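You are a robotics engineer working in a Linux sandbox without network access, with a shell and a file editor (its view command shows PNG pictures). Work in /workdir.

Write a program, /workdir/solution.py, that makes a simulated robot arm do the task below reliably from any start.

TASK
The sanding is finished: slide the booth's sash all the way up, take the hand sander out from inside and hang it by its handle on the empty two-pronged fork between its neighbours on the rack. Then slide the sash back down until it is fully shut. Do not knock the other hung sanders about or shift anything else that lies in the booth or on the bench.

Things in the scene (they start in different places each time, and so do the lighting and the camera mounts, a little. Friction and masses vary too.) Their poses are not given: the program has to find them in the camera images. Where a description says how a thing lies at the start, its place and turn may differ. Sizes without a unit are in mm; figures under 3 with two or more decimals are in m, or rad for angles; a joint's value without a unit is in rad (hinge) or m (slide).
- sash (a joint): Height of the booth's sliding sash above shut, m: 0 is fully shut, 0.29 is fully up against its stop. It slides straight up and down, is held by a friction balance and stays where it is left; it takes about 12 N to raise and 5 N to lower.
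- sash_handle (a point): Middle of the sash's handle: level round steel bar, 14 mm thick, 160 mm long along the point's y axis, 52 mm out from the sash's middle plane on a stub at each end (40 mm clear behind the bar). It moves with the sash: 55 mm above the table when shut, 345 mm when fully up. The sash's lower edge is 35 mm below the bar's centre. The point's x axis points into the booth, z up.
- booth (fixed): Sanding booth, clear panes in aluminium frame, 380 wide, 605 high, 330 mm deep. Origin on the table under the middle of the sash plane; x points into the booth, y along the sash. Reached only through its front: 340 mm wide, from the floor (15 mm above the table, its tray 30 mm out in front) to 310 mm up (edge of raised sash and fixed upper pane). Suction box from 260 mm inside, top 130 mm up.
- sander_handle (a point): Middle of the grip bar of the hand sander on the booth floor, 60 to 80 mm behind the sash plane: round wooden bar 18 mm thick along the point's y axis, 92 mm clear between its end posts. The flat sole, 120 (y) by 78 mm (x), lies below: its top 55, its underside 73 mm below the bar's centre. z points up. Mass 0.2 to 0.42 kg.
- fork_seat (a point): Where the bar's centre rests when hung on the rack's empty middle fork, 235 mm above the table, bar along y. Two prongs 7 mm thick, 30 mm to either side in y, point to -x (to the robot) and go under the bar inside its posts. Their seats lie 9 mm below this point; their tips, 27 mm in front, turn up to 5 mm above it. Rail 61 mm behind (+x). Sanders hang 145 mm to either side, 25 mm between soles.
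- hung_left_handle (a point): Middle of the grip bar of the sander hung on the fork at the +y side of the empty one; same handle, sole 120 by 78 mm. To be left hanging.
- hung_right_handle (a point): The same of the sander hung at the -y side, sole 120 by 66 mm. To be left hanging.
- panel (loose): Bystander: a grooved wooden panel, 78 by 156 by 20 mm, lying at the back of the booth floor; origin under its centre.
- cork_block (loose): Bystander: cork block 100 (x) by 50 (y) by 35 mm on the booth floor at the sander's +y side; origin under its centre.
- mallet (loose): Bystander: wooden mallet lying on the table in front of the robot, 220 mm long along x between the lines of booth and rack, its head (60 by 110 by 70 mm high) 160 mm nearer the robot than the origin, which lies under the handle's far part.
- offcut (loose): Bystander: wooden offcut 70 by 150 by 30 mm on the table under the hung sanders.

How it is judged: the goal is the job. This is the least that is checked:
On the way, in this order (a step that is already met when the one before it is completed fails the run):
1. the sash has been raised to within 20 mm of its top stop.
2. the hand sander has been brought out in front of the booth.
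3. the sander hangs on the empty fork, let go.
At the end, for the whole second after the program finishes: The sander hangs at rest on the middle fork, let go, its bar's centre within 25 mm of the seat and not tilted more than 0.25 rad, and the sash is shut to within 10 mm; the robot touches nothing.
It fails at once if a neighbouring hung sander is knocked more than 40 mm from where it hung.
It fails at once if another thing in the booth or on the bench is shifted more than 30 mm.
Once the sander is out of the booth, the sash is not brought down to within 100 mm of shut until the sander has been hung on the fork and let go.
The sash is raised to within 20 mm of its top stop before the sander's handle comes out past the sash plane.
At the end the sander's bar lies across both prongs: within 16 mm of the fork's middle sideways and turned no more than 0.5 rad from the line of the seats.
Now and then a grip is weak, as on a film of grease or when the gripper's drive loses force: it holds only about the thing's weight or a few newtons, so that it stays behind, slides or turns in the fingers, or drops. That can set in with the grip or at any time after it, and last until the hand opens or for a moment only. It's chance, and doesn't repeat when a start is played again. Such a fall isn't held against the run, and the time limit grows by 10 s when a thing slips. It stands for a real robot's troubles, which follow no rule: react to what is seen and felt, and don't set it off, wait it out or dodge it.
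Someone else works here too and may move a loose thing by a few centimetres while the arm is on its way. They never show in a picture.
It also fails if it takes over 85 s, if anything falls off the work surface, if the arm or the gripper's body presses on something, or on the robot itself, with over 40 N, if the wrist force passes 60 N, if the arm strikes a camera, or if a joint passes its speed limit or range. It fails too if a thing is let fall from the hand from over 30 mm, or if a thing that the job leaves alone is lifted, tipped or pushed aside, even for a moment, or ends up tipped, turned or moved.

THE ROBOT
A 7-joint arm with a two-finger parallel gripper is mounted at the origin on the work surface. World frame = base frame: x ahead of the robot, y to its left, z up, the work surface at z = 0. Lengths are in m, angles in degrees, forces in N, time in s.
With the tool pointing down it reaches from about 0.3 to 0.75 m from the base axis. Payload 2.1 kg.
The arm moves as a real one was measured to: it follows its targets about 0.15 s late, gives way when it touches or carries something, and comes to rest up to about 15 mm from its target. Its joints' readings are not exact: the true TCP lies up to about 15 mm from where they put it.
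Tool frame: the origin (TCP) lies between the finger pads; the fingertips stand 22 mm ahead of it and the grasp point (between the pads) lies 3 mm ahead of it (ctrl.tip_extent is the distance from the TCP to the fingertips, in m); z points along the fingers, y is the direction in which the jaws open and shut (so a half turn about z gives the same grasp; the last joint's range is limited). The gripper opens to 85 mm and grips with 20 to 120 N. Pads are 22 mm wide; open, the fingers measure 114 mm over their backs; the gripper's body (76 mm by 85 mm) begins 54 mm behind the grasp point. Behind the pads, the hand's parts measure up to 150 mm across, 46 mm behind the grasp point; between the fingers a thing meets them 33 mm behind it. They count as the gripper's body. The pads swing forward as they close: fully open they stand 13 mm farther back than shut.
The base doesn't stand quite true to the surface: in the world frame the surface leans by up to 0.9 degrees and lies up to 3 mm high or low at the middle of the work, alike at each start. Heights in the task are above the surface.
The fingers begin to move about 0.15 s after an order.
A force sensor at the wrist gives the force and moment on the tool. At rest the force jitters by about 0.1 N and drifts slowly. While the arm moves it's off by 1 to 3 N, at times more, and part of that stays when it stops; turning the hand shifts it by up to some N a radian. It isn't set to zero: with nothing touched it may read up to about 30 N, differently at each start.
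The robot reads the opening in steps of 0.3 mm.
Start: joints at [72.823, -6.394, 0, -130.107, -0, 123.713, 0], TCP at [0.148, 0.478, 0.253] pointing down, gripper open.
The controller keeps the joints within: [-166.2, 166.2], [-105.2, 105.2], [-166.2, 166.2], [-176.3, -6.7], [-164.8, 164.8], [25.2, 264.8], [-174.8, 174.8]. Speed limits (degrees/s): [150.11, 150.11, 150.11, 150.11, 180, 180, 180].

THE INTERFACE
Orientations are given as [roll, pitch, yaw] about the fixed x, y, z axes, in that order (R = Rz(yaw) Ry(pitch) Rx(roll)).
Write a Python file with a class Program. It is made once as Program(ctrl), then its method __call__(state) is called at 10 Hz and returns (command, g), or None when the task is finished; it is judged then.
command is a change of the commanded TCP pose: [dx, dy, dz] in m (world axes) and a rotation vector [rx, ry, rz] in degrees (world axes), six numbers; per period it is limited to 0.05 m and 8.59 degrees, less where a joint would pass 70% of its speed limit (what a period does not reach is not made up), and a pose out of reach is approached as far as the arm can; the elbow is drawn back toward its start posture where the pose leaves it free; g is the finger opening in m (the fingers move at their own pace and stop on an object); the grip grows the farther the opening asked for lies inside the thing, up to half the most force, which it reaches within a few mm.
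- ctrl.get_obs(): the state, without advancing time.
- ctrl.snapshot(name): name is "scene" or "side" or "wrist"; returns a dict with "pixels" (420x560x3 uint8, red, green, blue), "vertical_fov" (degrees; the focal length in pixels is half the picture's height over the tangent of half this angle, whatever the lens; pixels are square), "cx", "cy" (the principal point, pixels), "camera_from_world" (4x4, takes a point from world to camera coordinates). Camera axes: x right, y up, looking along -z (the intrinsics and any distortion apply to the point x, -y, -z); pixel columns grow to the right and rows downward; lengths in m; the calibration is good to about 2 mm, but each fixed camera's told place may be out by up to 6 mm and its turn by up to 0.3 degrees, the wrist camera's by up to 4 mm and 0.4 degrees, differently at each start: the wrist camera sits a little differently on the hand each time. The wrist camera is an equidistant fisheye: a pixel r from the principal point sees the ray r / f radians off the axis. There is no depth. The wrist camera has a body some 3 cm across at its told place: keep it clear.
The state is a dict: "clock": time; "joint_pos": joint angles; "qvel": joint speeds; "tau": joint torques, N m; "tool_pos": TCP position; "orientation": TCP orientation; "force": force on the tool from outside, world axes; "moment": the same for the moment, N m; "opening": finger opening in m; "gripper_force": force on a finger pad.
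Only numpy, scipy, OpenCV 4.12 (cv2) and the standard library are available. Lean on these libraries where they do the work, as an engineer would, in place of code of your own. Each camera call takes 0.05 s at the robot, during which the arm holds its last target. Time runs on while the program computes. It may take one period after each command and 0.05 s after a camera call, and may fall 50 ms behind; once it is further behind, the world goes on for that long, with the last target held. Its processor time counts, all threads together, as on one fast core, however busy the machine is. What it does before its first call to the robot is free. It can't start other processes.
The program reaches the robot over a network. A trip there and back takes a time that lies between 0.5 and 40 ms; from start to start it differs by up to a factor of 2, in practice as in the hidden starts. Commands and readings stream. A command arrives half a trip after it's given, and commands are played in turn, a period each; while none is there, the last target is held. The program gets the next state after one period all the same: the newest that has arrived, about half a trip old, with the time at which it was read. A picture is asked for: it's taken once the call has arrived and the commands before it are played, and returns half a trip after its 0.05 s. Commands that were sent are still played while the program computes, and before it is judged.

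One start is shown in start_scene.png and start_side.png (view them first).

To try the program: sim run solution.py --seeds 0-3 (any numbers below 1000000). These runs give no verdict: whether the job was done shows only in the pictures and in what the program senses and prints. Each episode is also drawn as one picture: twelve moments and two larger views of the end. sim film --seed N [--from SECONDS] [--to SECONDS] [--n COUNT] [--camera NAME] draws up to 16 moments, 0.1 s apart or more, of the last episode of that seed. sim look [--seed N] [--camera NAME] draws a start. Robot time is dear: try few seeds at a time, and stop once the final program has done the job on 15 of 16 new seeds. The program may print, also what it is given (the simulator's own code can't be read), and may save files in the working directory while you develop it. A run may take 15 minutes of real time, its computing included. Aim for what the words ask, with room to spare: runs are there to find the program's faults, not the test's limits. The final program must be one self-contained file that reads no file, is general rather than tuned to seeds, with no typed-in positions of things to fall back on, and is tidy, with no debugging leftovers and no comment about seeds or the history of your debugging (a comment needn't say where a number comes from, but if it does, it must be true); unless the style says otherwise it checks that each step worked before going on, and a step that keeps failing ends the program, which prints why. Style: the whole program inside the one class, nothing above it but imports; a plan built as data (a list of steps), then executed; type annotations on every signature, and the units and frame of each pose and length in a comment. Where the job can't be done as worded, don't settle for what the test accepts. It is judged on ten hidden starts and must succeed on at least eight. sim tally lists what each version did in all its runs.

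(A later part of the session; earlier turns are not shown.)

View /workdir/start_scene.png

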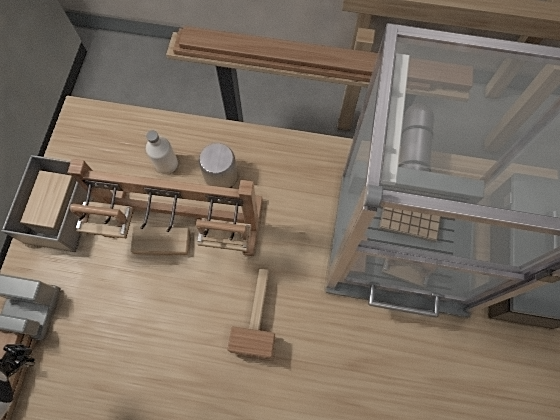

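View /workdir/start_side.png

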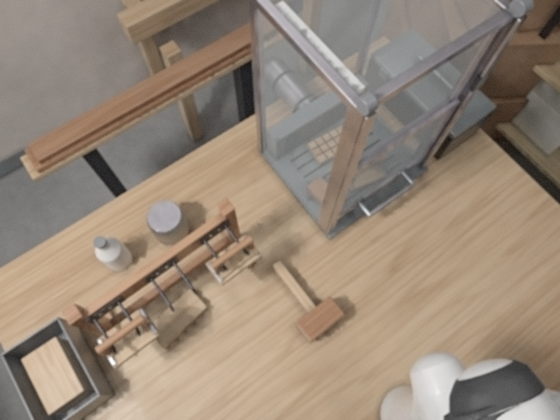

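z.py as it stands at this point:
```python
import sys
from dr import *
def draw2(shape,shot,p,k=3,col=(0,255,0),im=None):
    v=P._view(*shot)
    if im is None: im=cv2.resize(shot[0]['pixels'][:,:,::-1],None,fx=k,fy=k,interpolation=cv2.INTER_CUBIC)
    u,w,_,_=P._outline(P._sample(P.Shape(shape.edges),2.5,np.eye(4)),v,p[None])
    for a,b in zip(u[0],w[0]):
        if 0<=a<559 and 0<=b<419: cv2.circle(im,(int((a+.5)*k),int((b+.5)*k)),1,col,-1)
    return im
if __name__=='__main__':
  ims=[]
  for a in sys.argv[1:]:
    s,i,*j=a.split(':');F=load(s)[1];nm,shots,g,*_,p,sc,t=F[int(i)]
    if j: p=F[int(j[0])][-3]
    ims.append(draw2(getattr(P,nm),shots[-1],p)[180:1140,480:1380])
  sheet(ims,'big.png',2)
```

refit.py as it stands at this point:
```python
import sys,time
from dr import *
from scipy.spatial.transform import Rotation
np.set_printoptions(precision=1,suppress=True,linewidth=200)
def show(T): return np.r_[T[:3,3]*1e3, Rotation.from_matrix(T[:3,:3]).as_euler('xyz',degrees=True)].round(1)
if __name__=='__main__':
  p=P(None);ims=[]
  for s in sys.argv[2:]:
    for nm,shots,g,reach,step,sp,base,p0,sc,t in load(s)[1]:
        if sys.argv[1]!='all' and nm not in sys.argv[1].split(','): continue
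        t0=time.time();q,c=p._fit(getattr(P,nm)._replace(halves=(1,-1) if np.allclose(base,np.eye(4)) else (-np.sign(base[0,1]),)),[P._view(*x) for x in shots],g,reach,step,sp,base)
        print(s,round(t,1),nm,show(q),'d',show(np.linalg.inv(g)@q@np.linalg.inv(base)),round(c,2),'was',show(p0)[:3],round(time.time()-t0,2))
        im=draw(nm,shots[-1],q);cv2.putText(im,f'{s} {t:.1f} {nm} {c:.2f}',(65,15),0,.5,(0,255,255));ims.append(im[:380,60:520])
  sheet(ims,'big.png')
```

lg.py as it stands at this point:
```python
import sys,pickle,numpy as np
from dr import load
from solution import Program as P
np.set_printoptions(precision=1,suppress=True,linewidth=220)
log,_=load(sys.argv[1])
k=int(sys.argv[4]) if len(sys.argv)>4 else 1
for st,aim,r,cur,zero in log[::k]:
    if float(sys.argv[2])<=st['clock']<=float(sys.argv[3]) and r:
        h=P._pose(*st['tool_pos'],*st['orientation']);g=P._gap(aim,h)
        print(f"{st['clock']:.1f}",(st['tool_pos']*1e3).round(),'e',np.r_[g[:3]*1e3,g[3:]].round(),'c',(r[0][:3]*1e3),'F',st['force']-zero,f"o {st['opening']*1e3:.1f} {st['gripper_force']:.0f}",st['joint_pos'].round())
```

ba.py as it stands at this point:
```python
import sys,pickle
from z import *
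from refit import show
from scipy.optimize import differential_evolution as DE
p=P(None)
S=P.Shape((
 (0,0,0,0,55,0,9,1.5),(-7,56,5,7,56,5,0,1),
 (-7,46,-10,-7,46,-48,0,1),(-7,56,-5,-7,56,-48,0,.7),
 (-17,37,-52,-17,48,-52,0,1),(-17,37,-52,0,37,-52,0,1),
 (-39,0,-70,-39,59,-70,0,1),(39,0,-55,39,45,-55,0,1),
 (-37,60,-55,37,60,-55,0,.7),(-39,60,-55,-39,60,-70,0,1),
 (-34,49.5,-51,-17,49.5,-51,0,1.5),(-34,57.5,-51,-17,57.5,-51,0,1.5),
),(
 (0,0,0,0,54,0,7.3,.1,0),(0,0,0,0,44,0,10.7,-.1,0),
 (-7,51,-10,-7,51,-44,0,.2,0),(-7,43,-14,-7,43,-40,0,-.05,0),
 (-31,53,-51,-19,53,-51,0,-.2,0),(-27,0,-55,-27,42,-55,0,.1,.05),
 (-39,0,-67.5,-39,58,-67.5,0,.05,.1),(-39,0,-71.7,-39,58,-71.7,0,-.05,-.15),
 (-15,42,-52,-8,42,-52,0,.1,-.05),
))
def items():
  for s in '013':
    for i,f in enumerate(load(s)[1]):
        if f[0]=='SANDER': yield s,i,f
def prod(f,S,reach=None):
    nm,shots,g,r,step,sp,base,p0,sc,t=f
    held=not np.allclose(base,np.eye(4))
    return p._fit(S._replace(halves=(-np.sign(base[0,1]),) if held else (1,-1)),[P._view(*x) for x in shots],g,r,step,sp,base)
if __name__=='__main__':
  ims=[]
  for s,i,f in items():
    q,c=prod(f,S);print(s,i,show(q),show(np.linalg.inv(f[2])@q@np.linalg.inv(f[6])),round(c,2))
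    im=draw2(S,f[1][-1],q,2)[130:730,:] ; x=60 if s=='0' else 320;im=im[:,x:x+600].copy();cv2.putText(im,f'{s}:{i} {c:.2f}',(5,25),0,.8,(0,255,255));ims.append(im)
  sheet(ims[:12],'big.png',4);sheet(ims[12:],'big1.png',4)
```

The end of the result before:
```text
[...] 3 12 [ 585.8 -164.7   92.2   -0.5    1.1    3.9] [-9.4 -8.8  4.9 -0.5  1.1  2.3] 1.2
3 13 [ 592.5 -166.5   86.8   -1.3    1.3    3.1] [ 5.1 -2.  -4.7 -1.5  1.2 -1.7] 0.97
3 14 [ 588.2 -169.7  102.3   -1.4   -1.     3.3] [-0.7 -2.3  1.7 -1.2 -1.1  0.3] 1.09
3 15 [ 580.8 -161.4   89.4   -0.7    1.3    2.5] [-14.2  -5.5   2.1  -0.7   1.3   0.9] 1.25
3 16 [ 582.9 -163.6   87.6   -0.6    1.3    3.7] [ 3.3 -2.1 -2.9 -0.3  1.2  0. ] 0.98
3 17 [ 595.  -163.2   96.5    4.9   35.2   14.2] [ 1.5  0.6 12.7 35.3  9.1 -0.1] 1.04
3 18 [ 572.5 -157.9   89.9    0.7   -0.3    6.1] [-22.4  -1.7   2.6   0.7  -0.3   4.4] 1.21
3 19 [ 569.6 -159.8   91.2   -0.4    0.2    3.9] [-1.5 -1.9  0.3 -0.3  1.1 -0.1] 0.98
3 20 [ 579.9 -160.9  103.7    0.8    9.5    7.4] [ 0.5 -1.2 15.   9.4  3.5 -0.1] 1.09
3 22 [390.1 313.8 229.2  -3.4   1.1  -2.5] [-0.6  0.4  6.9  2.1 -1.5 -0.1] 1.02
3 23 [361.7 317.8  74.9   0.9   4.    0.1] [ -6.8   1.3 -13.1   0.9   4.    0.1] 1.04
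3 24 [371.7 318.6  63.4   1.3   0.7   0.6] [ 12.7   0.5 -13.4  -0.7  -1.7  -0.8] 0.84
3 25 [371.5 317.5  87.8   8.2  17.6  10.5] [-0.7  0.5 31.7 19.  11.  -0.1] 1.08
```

```bash
cd /workdir && export OMP_NUM_THREADS=1; cat > z3.py <<'E'
from z import *
ims=[]
for a in sys.argv[1:]:
    s,i,x,y=a.split(':');x=int(x);y=int(y);nm,shots,g,*_,p,sc,t=load(s)[1][int(i)]
    im=shots[-1][0]['pixels'][y:y+250,x:x+225,::-1];im=np.clip(255*(im/np.percentile(im,99))**.8,0,255).astype(np.uint8)
    ims.append(cv2.resize(im,None,fx=4,fy=4,interpolation=cv2.INTER_CUBIC))
sheet(ims,'big.png',2)
E
python3 z3.py 3:13:220:70 0:7:70:70 3:22:220:110 0:10:70:110
```

View /workdir/big.png

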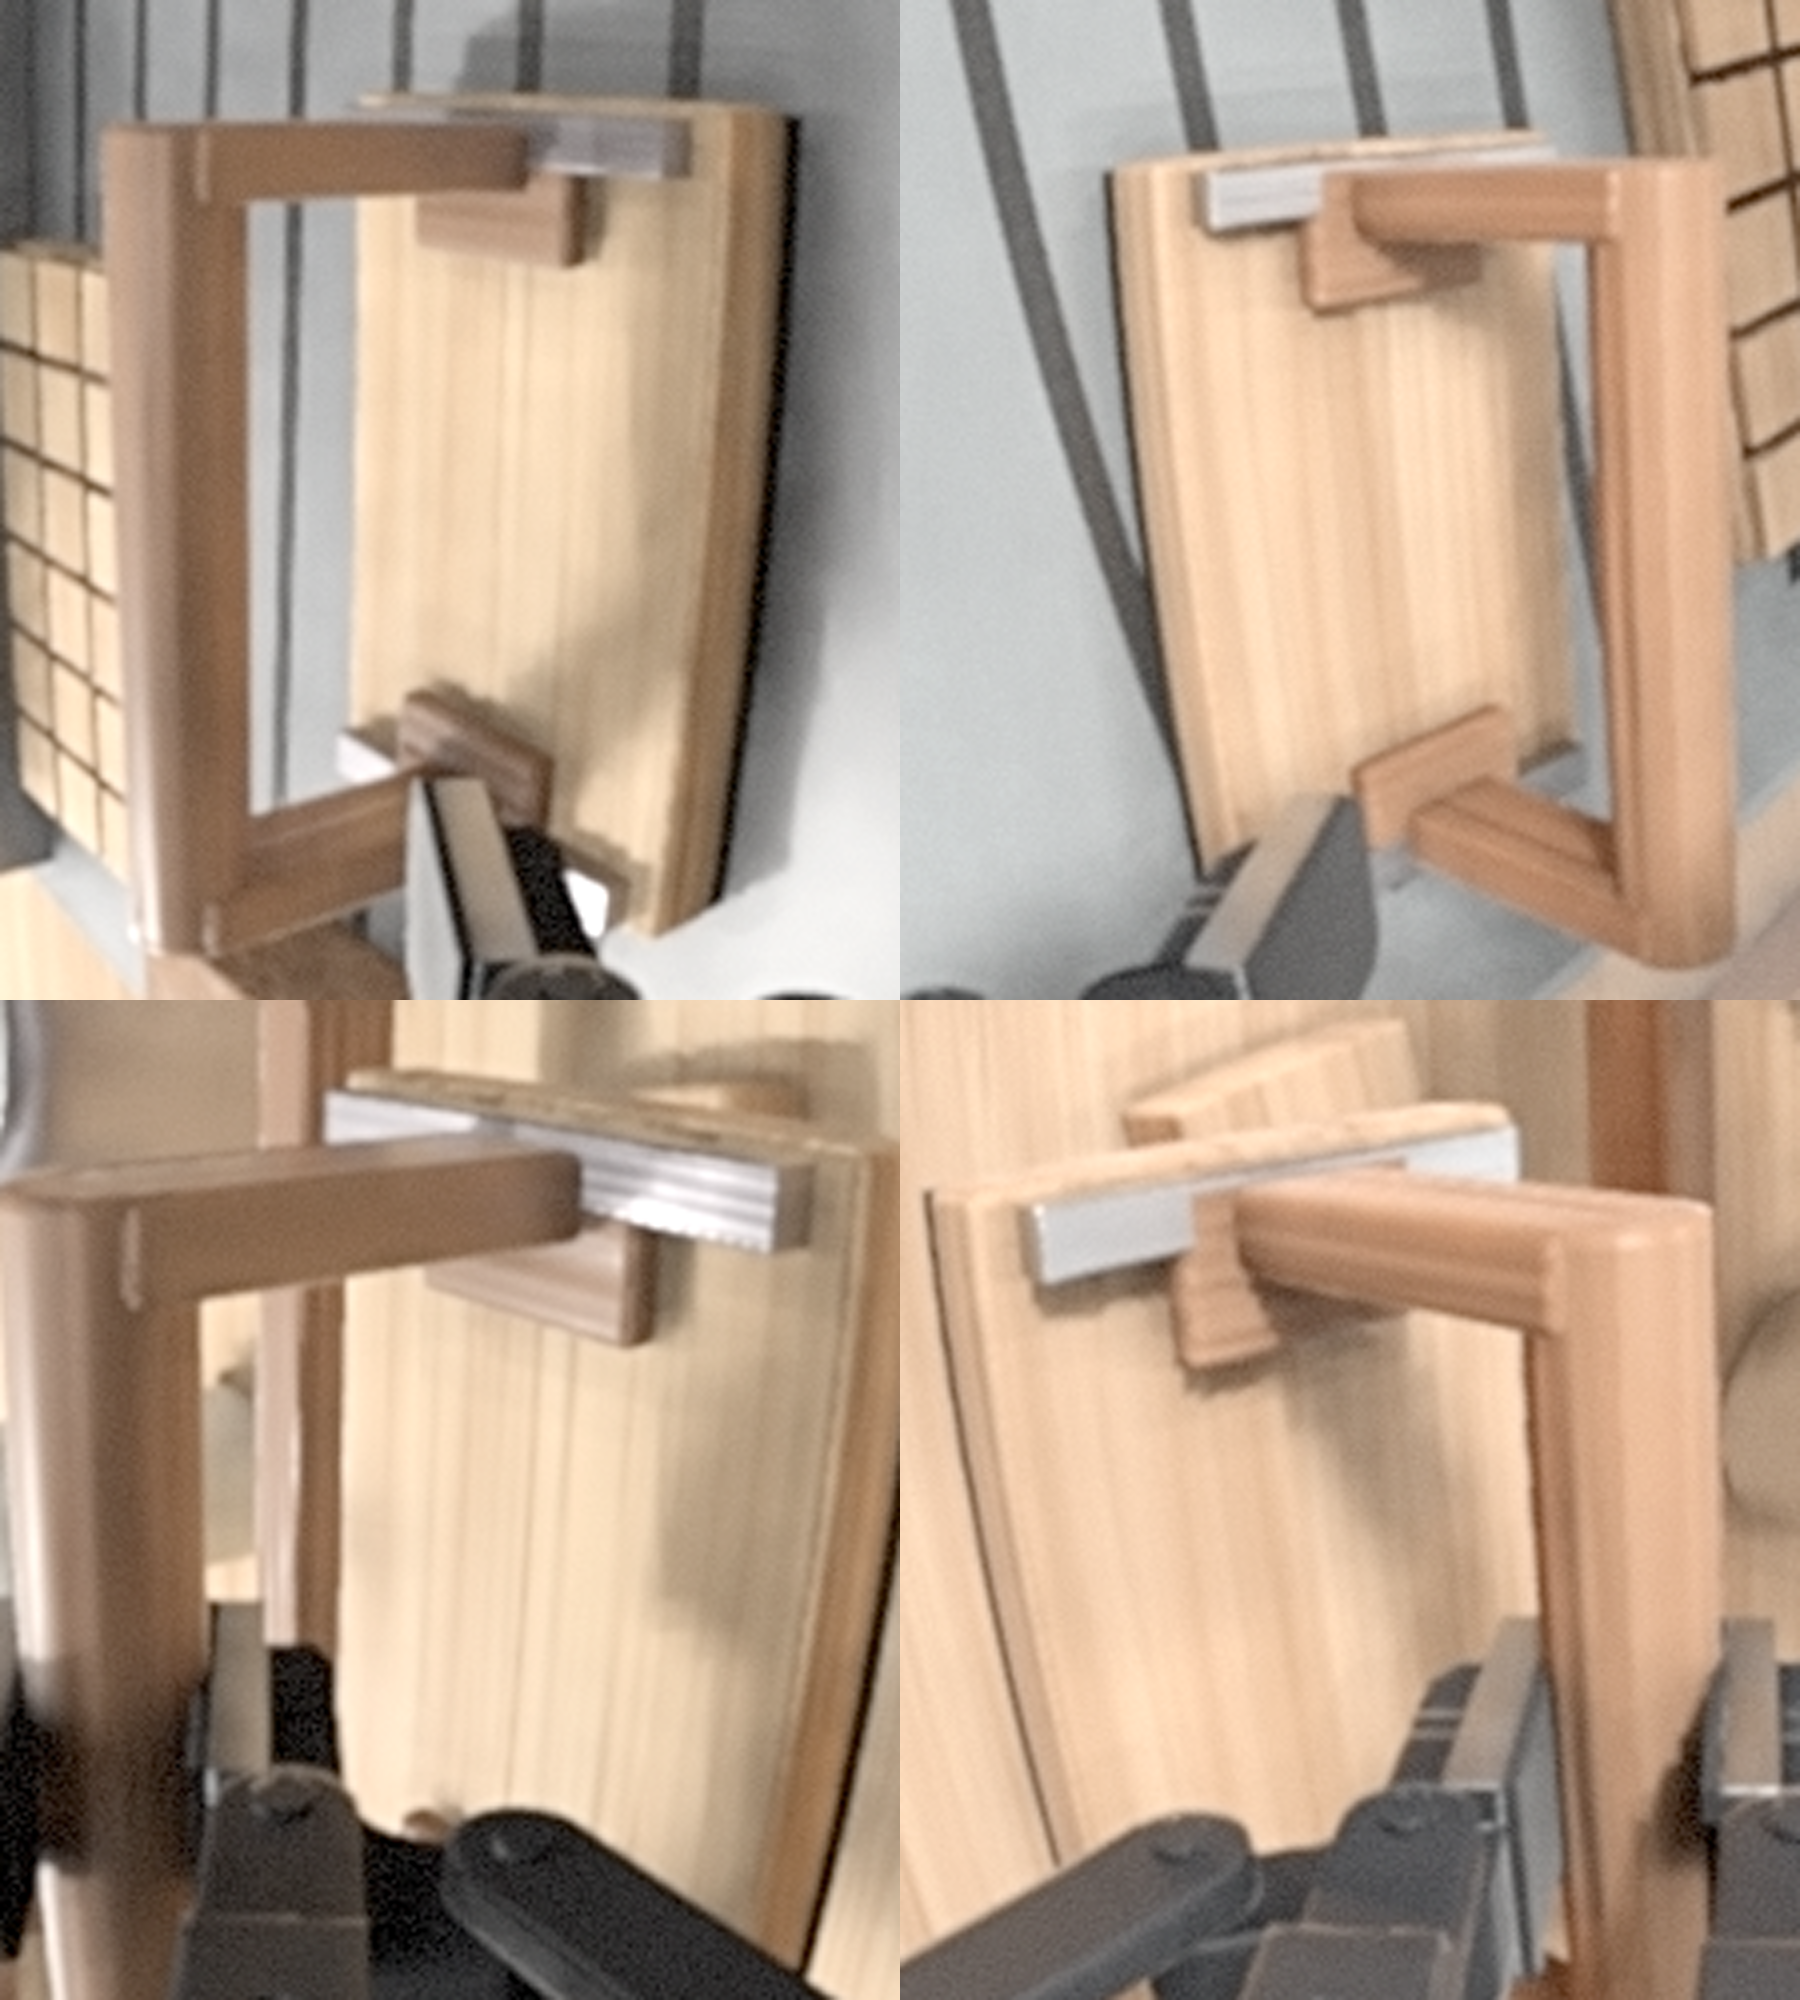

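```bash
cd /workdir && export OMP_NUM_THREADS=1; cat > ba2.py <<'E'
from z import *
from refit import show
from scipy.optimize import least_squares
L={
('3',13,220,70,0,0):dict(bo=[(104,150),(109,300),(122,700),(133,900)],bi=[(247,220),(248,500),(249,800)],pif=[(270,200),(480,190)],pof=[(250,122),(480,119)],Fpib=[(265,810),(400,768)],Fpof=[(240,948),(390,890)],sb=[(359,220),(355,450),(351,700)],pap=[(783,150),(768,400),(745,650),(715,880)],ci=[(545,174),(660,175)],cf=[(670,130),(668,165)],co=[(560,114),(660,119)],fi=[(430,243),(555,264)],ff=[(565,190),(563,255)],Ffb=[(425,690),(545,758)],Fsv=[(665,932),(715,902)]),
('0',7,70,70,900,0):dict(bo=[(1722,200),(1730,500),(1736,850)],bi=[(1590,260),(1598,550),(1612,810)],pif=[(1400,237),(1580,239)],pof=[(1400,168),(1600,161)],Fpib=[(1510,785),(1600,825)],Fpof=[(1430,862),(1600,945)],sb=[(1555,270),(1568,500),(1578,700)],pap=[(1116,200),(1134,450),(1165,680),(1198,850)],ci=[(1220,229),(1310,216)],cf=[(1211,180),(1214,220)],co=[(1220,171),(1310,163)],fi=[(1325,308),(1400,296)],ff=[(1311,230),(1316,295)],Ffb=[(1365,764),(1485,710)]),
('3',22,220,110,0,1000):dict(bo=[(8,1450),(17,1650)],bi=[(199,1320),(205,1580)],pif=[(220,1294),(530,1243)],pob=[(130,1165),(450,1136)],sb=[(346,1300),(343,1500),(340,1700)],pap=[(893,1530),(850,1720),(800,1950)],sf=[(862,1180),(835,1500),(795,1750),(760,1930)],ci=[(600,1213),(760,1250)],cf=[(778,1175),(773,1240)],co=[(350,1095),(580,1130),(760,1163)],cb=[(326,1100),(326,1135)],fi=[(440,1290),(610,1342)],ff=[(628,1240),(620,1330)],ss=[(400,1069),(600,1093),(800,1125)]),
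('0',10,70,110,900,1000):dict(bo=[(1713,1230),(1719,1550)],bi=[(1524,1350),(1535,1590)],pif=[(1300,1283),(1520,1328)],pob=[(1380,1171),(1620,1190)],pap=[(935,1220),(975,1520),(1055,1850)],sf=[(968,1220),(1010,1520),(1085,1820)],ci=[(1050,1284),(1180,1250)],cf=[(1037,1215),(1043,1275)],co=[(1050,1204),(1300,1160),(1500,1127)],cb=[(1517,1135),(1519,1170)],fi=[(1200,1366),(1270,1347)],ff=[(1181,1280),(1190,1355)],ss=[(1050,1181),(1250,1140),(1450,1104)]),
}
D0=dict(r=(9,.3),px=(7,2),pi=(46,.3),po=(56,2),sx=(39,.3),sy=(60,.3),pz=(-70,2),cx=(35,3),ci=(49.5,3),co=(57.5,3),cz=(-51,3),fx=(17,3),fy=(37,3),fz=(-51,3))
def lines(d):
    g=type('',(),d)
    return dict(bo=(0,-55,0,0,55,0,g.r),bi=(0,-55,0,0,55,0,g.r),pif=(-g.px,g.pi,0,-g.px,g.pi,-55,0),pof=(-g.px,g.po,0,-g.px,g.po,-55,0),pib=(g.px,g.pi,0,g.px,g.pi,-55,0),pob=(g.px,g.po,0,g.px,g.po,-55,0),
     sb=(g.sx-.5,-60,-55.5,g.sx-.5,60,-55.5,0),sf=(.5-g.sx,-60,-55.5,.5-g.sx,60,-55.5,0),pap=(-g.sx,-60,g.pz,-g.sx,60,g.pz,0),ci=(-40,g.ci,g.cz,40,g.ci,g.cz,0),co=(-40,g.co,g.cz,40,g.co,g.cz,0),cf=(-g.cx,45,g.cz,-g.cx,60,g.cz,0),cb=(g.cx,45,g.cz,g.cx,60,g.cz,0),
     fi=(-20,g.fy,g.fz,20,g.fy,g.fz,0),ff=(-g.fx,30,g.fz,-g.fx,55,g.fz,0),fb=(-20,g.fy,-55,20,g.fy,-55,0),sv=(.5-g.sx,g.sy-.5,-55,.5-g.sx,g.sy-.5,-70,0),ss=(-40,g.sy,g.pz,40,g.sy,g.pz,0))
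K=list(L);V={};G={}
for k in K:
    F=load(k[0])[1];f=F[k[1]];V[k]=P._view(*f[1][-1]);G[k]=(f[2],f[6])
    if k[1]==13: G[k]=(P._level(P(None),F[12][-3]),np.eye(4))
    if k[1]==7: G[k]=(P._level(P(None),F[6][-3]),np.eye(4))
    if k[1]==22: G[k]=(f[2],F[20][6])
def res(x,verbose=False):
    d=dict(zip(D0,x));ln=lines(d);out=[(d[k]-v[0])/v[1] for k,v in D0.items()]
    for j,k in enumerate(K):
        o=x[len(D0)+6*j:][:6];held=k[1]in(22,10);out+=list(o/([20,2,20,2,3,1] if held else [9,9,9,1.5,1.5,5]))
        T=P._shifted(G[k][0],o)[0]@G[k][1];v=V[k];sg=1 if k[0]=='0' else -1;M=v.from_world@T
        for nm,pts in L[k].items():
            l=np.array(ln[nm.lstrip('F')],float)/1000;m=sg*(-1 if nm[0]=='F' else 1)
            a=M@[l[0],l[1]*m,l[2],1];b=M@[l[3],l[4]*m,l[5],1];a,b=a[:3],b[:3];n=np.cross(a,b-a);dist=np.linalg.norm(n)/np.linalg.norm(b-a);n/=np.linalg.norm(n)
            e=[]
            for u,w in pts:
                uv=np.array([(u-k[4]+.5)/4-.5+k[2],(w-k[5]+.5)/4-.5+k[3]])-v.centre;th=np.linalg.norm(uv)/v.focal;ray=np.r_[np.sin(th)*uv/np.linalg.norm(uv),np.cos(th)]
                s=ray@n;e.append(((abs(s)-l[6]/dist) if l[6] else s)*v.focal)
            out+=list(np.array(e)/.6)
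            if verbose: print(nm,np.round(e,1),end=' ')
        if verbose: print('\n',k,o.round(1),show(T))
    return np.array(out)
x=least_squares(res,np.r_[[v[0] for v in D0.values()],np.zeros(24)],loss='soft_l1').x
res(x,True);print({k:round(float(a),1) for k,a in zip(D0,x)},V[K[0]].focal)
E
python3 ba2.py
```

```text
bo [ 1.1  0.4 -0.7 -2.2] bi [ 0.2 -0.5 -2.2] pif [-0.1 -0.5] pof [-0.1 -0.6] Fpib [-0.7 -0.5] Fpof [ 0.8 -0.1] sb [0.4 0.1 0.2] pap [-0.6 -0.4  0.3  0.7] ci [-1.4  1.3] cf [0.9 0.7] co [-0.6 -0.3] fi [-0.2 -0.4] ff [0.1 0.1] Ffb [-1.  -1.9] Fsv [-0.4 -1.4] 
 ('3', 13, 220, 70, 0, 0) [-1.7 -2.7 -1.4 -0.7 -0.4 -0.8] [ 585.8 -167.8   90.1   -0.7   -0.4    4. ]
bo [ 0.3  0.4 -1.6] bi [ 0.1  0.3 -0.7] pif [-0.3  0.1] pof [0.2 0.7] Fpib [ 0.8 -0.7] Fpof [1.7 0. ] sb [-0.3  0.4  0.1] pap [ 0.4 -0.7 -0.7  0. ] ci [ 0.1 -0.4] cf [0.3 0.5] co [0.  0.1] fi [1.1 1.2] ff [-0.7 -0.4] Ffb [ 0.2 -0.1] 
 ('0', 7, 70, 70, 900, 0) [ 1.1 -0.5  0.5 -1.4  0.7  0.9] [653.2 159.7  89.3  -1.4   0.7 -14.6]
bo [-0.3  0.1] bi [ 0.6 -1.3] pif [-0.5 -0.4] pob [0.7 1.7] sb [ 0.5  0.1 -0.2] pap [ 1.5 -1.1 -1.3] sf [-0.3  1.1  0.7  0.7] ci [-0.3 -0.3] cf [ 0.2 -0. ] co [ 0.   0.1 -0.2] cb [-0.1 -0.2] fi [0.2 0.3] ff [-0.3 -1.1] ss [0.  0.5 0.1] 
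 ('3', 22, 220, 110, 0, 1000) [-1.8 -0.4  2.3  1.2 -0.5 -0.6] [385.8 312.8 231.1  -3.2   0.1  -1.4]
bo [ 1.2 -0.3] bi [0.4 0. ] pif [-0.7 -0.3] pob [-1.  1.] pap [ 1.  -0.7 -0.1] sf [-0.1 -0.9  1. ] ci [ 0.2 -1. ] cf [0.4 0.2] co [-0.6 -0.1 -0.3] cb [-0.1  0.1] fi [-0.1 -0.1] ff [-0.1  0.1] ss [ 2.4  0.8 -0.7] 
 ('0', 10, 70, 110, 900, 1000) [-0.5 -0.1  7.3 -0.8  0.1 -0.3] [ 486.8 -226.6  225.6   -0.4    0.1    0.2]
{'r': 8.3, 'px': 8.2, 'pi': 45.9, 'po': 55.4, 'sx': 39.2, 'sy': 58.5, 'pz': -66.3, 'cx': 33.6, 'ci': 49.3, 'co': 57.1, 'cz': -49.1, 'fx': 18.4, 'fy': 37.2, 'fz': -46.8} 361.832785743071
```

```bash
cd /workdir && export OMP_NUM_THREADS=1; cat > ba.py <<'E'
import sys,pickle
from z import *
from refit import show
p=P(None)
S=P.Shape((
 (0,0,0,0,55,0,8.6,1.5),(-8,55.4,2,0,55.4,8,0,1.5),
 (0,50.7,-14,0,50.7,-42,6,1),
 (-18.4,38,-47.5,-18.4,47,-47.5,0,1),(-18,37.2,-47.5,5,37.2,-47.5,0,1),
 (-39,0,-67,-39,58,-67,0,1),(-38.7,0,-55.5,-38.7,58,-55.5,0,.4),(38.7,0,-55.5,38.7,42,-55.5,0,1),
 (-37,59,-60,37,59,-60,0,.3),(-39,58.5,-55,-39,58.5,-70,0,1),
 (-33,49.3,-49.3,-19,49.3,-49.3,0,1.5),(-33,57.1,-49.3,-10,57.1,-49.3,0,1.5),(-33.6,50,-49.3,-33.6,57,-49.3,0,1.5),
),(
 (0,0,0,0,54,0,7,.1,0),(0,0,0,0,44,0,10.5,-.1,0),
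 (-8,51,-10,-8,51,-42,0,.2,0),(0,50.7,-16,0,50.7,-34,9,-.05,0),
 (-32,53,-49,-20,53,-49,0,-.2,0),(-27,0,-55,-27,42,-55,0,.1,.05),
 (-39,0,-63,-39,58,-63,0,.05,.1),(-39,0,-70,-39,58,-70,0,-.05,-.15),
 (-16,42,-47.5,-9,42,-47.5,0,.1,-.05),
))
def items(seeds='013'):
  for s in seeds:
    for i,f in enumerate(load(s)[1]):
        if f[0]=='SANDER': yield s,i,f
def prod(f,S,tight):
    nm,shots,g,r,step,sp,base,p0,sc,t=f
    held=not np.allclose(base,np.eye(4))
    if tight and not held:
        g=p._level(g); r=list(r);r[3]=r[4]=1.5
    return p._fit(S._replace(halves=(-np.sign(base[0,1]),) if held else (1,-1)),[P._view(*x) for x in shots],g,r,step,sp,base)
if __name__=='__main__':
  ims=[]
  for s,i,f in items():
    q,c=prod(f,S,0);q2,c2=prod(f,S,1);held=not np.allclose(f[6],np.eye(4))
    print(s,i,'H' if held else ' ',show(q),round(c,2),*((show(np.linalg.inv(f[2])@q@np.linalg.inv(f[6])),round(P._pitch_of(np.linalg.inv(q)@f[2]),1)) if held else (show(q2),round(c2,2))))
    im=draw2(S,f[1][-1],q,2)[130:730,:] ; x=60 if s=='0' else 320;im=im[:,x:x+600].copy();cv2.putText(im,f'{s}:{i} {c:.2f}',(5,25),0,.8,(0,255,255));ims.append(im)
  sheet(ims[:12],'big.png',4);sheet(ims[12:],'big1.png',4)
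E
python3 ba.py
```

```text
0 6   [649.8 161.   90.5  -0.6   0.2 -13.5] 1.27 [649.8 160.8  90.5  -0.2  -0.  -13.3] 1.3
0 7   [652.8 160.1  89.3  -2.3   0.6 -15.9] 1.25 [654.3 159.   87.7   0.2   0.6 -12.9] 1.24
0 8 H [653.2 163.4 112.8   0.7  -2.7 -13.1] 1.18 [-0.8 -0.4  2.6  2.5 -0.5 -0.1] 40.5
0 10 H [ 484.9 -226.9  227.3    0.9   -2.     1.3] 1.14 [-0.2 -0.3  4.8  1.4 -1.5  0.1] 39.7
0 11 H [ 535.1 -237.8  257.3    2.9   -2.2    4.5] 1.17 [-0.3 -0.5  3.2  2.2 -1.9  0.1] 40.7
0 12   [ 589.6 -238.   237.6   -0.9   -2.9   -1.3] 1.04 [ 590.8 -238.4  236.7   -0.4   -2.3   -1. ] 1.04
1 6   [ 649.1 -152.7   93.5   -1.    -0.5   11.1] 1.25 [ 649.3 -153.1   93.5   -0.3   -0.3   12. ] 1.25
1 7   [ 643.7 -156.3   91.5   -1.4   -5.5   11.1] 0.92 [ 647.8 -155.8   90.    -0.8   -0.    11.7] 0.91
1 8 H [ 654.2 -157.5  109.9   -0.8   -0.8    9.3] 0.99 [-0.7 -0.1 -2.5 -0.4 -1.3 -0.2] 29.4
1 10 H [370.5 316.  222.3  -0.7   3.4  -4.2] 1.05 [-1.3 -0.  -4.4  2.2  1.  -0.1] 29.7
1 11 H [419.8 324.4 264.6  -1.9  -1.4  -6.1] 0.96 [-1.1  0.  -6.  -1.8 -0.9 -0.3] 31.7
1 12   [487.8 321.7 242.2  -2.2  -1.3  -4.5] 1.11 [489.2 321.2 241.4  -0.8   0.1  -2.7] 1.11
3 6   [ 605.4 -168.4   90.1   -0.6   -1.     3.7] 1.23 [ 605.6 -168.5   90.    -0.4   -0.8    3.9] 1.23
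3 7   [ 610.8 -171.9   79.8    0.    -4.8    3.5] 1.0 [ 614.7 -170.9   77.5    0.9    0.9    6.6] 1.0
3 8 H [ 603.1 -172.7  105.3   -2.1    1.3    3.3] 0.96 [  0.3   0.  -12.    1.2  -3.8   0.1] 30.7
3 9   [ 593.5 -166.    92.2   -0.9   -0.1    3.4] 1.3 [ 593.4 -166.3   92.4   -0.4   -0.1    3.9] 1.3
3 10   [ 595.6 -169.1   88.8   -1.2   -1.     3. ] 1.01 [ 595.4 -170.7   89.3   -0.2   -0.7    4.1] 0.99
3 11 H [ 594.  -170.6  108.1   -3.2    0.8    3.4] 1.05 [-0.3 -0.2 -5.8  1.  -5.1  0. ] 30.9
3 12   [ 584.8 -165.2   92.7   -0.2    0.2    4.4] 1.28 [ 584.3 -165.5   93.     0.     0.2    4.6] 1.28
3 13   [ 586.1 -167.8   90.3   -1.4   -0.1    3.1] 1.08 [ 586.2 -167.9   90.2   -1.    -0.1    3.5] 1.08
3 14 H [ 583.6 -171.3  108.5   -1.8    0.2    3.8] 1.16 [-2.1  0.1 -5.7  0.  -0.8 -0.3] 34.0
3 15   [ 576.3 -162.2   92.4   -0.4    0.3    3.8] 1.36 [ 576.2 -162.4   92.5   -0.1    0.2    4.1] 1.36
3 16   [ 577.4 -164.7   90.4   -1.3   -0.1    3. ] 1.11 [ 577.7 -165.3   90.3   -0.9   -0.     3.3] 1.08
3 17 H [ 589.1 -165.2   99.9    2.9   19.    10.4] 1.04 [-0.2 -0.2  5.8 19.   6.8 -0.1] 15.9
3 18   [ 567.4 -159.    93.2    1.1   -0.4    5.6] 1.32 [ 567.4 -158.5   93.2   -0.2   -0.3    3.7] 1.33
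3 19   [ 567.2 -161.1   92.5   -1.6   -1.8    2.3] 1.06 [ 568.7 -161.2   91.6   -1.1   -0.5    2.9] 1.07
3 20 H [ 570.7 -163.5  110.2   -1.9    0.7    3.3] 1.16 [-1.6 -1.3  3.6  0.5 -1.2 -0. ] 34.5
3 22 H [380.  312.6 235.   -2.8  -5.   -1.5] 1.0 [-2.3 -0.4 -4.7 -4.1 -0.6 -0. ] 38.9
3 23   [357.7 317.2  79.4   1.4   3.5   0.6] 1.08 [354.6 317.   82.8   0.1   1.6  -0.6] 1.05
3 24   [353.  317.2  80.   -0.9  -0.3  -1.9] 0.8 [367.4 318.3  66.7   0.5  -0.1  -0.2] 0.82
3 25 H [370.5 316.9  88.7   8.4  34.5  11.8] 1.16 [-1.2  0.6 30.3 35.9  9.6 -0.1] 6.0
```

```bash
cd /workdir && export OMP_NUM_THREADS=1; cat > z4.py <<'E'
from z import *
ims=[]
for a in sys.argv[1:]:
    s,i,x,y=a.split(':');x=int(x);y=int(y);nm,shots,g,*_,p,sc,t=load(s)[1][int(i)]
    im=draw2(getattr(P,nm),shots[-1],p,4)[4*y:4*y+1200,4*x:4*x+600]
    ims.append(np.clip(255*(im/255)**.7,0,255).astype(np.uint8))
sheet(ims,'big.png',3)
E
python3 z4.py 3:21:110:40 1:9:110:40 0:9:260:40; python3 lg.py 3 57.5 59
```

View /workdir/big.png

```text
57.5 [384. 203. 229.] e [ 1. 52.  4.  0. -3.  1.] c [ 0.  18.4  0.7] F [ 0.8 -0.9 -4.7] o 16.3 59 [ -34.  -56.   61. -160.  -98.  198.   52.]
57.6 [382. 219. 231.] e [ 2. 54.  2. -1. -1.  1.] c [ 0.3 18.7  0.1] F [-1.  -0.8 -5.2] o 16.3 59 [ -33.  -58.   63. -158.  -98.  198.   56.]
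57.7 [383. 239. 237.] e [ 0. 53. -4. -2. -0.  1.] c [-0.6 17.8 -2.1] F [ 0.9 -1.2 -4.7] o 16.3 59 [ -35.  -61.   65. -156.  -99.  200.   62.]
57.8 [384. 259. 242.] e [-2. 48. -9. -2.  1.  1.] c [-1.  14.9 -3.2] F [ 0.1 -0.9 -3.7] o 16.3 59 [ -36.  -65.   68. -152. -101.  204.   68.]
57.9 [384. 277. 242.] e [ -2.  40. -10.  -2.   1.   0.] c [-0.8  9.6 -2.5] F [ 0.4  0.  -2. ] o 16.3 59 [ -38.  -69.   70. -148. -103.  207.   74.]
58.0 [383. 293. 239.] e [-2. 26. -7. -1.  1.  0.] c [-0.2  1.2 -0.9] F [-0.3  0.6 -4.2] o 16.3 59 [ -40.  -73.   72. -145. -105.  210.   79.]
58.1 [383. 304. 235.] e [-2. 14. -3. -0.  1.  0.] c [-0.3  0.4  0.3] F [-0.4  1.  -3.8] o 16.3 59 [ -41.  -76.   74. -142. -107.  212.   83.]
58.2 [384. 309. 232.] e [-3.  9.  0.  1.  1.  1.] c [-0.8  1.5  0.7] F [-0.6  1.  -3.4] o 16.3 59 [ -42.  -78.   75. -140. -107.  214.   85.]
58.3 [386. 308. 231.] e [-4. 10.  1.  2.  2.  1.] c [-1.3  3.   0.3] F [ 0.1 -0.2 -3.7] o 16.3 59 [ -43.  -79.   75. -140. -108.  214.   86.]
58.4 [387. 306. 231.] e [-5. 12.  1.  2.  2.  1.] c [-1.3  3.3  0.1] F [ 0.3 -0.4 -3.5] o 16.3 59 [ -43.  -79.   75. -140. -108.  214.   86.]
58.5 [386. 307. 231.] e [-5. 12.  1.  2.  2.  1.] c [-1.   2.5  0.2] F [ 0.3 -0.5 -3.8] o 16.3 59 [ -43.  -79.   75. -139. -108.  214.   86.]
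58.6 [385. 309. 231.] e [-4.  9.  1.  2.  1.  1.] c [-0.7  1.6  0.1] F [ 0.1 -0.8 -3.6] o 16.3 59 [ -43.  -79.   75. -139. -108.  215.   86.]
58.7 [385. 312. 232.] e [-3.  6.  0.  1.  1.  1.] c [-0.6  0.8 -0.1] F [-0.4 -0.4 -3.5] o 16.3 59 [ -43.  -79.   75. -139. -108.  215.   86.]
58.8 [384. 315. 233.] e [-7.  3. -1.  1.  1.  1.] c [-5.5  1.1 -0.7] F [ 0.2  0.6 -3.8] o 16.3 59 [ -43.  -79.   75. -139. -108.  215.   86.]
```

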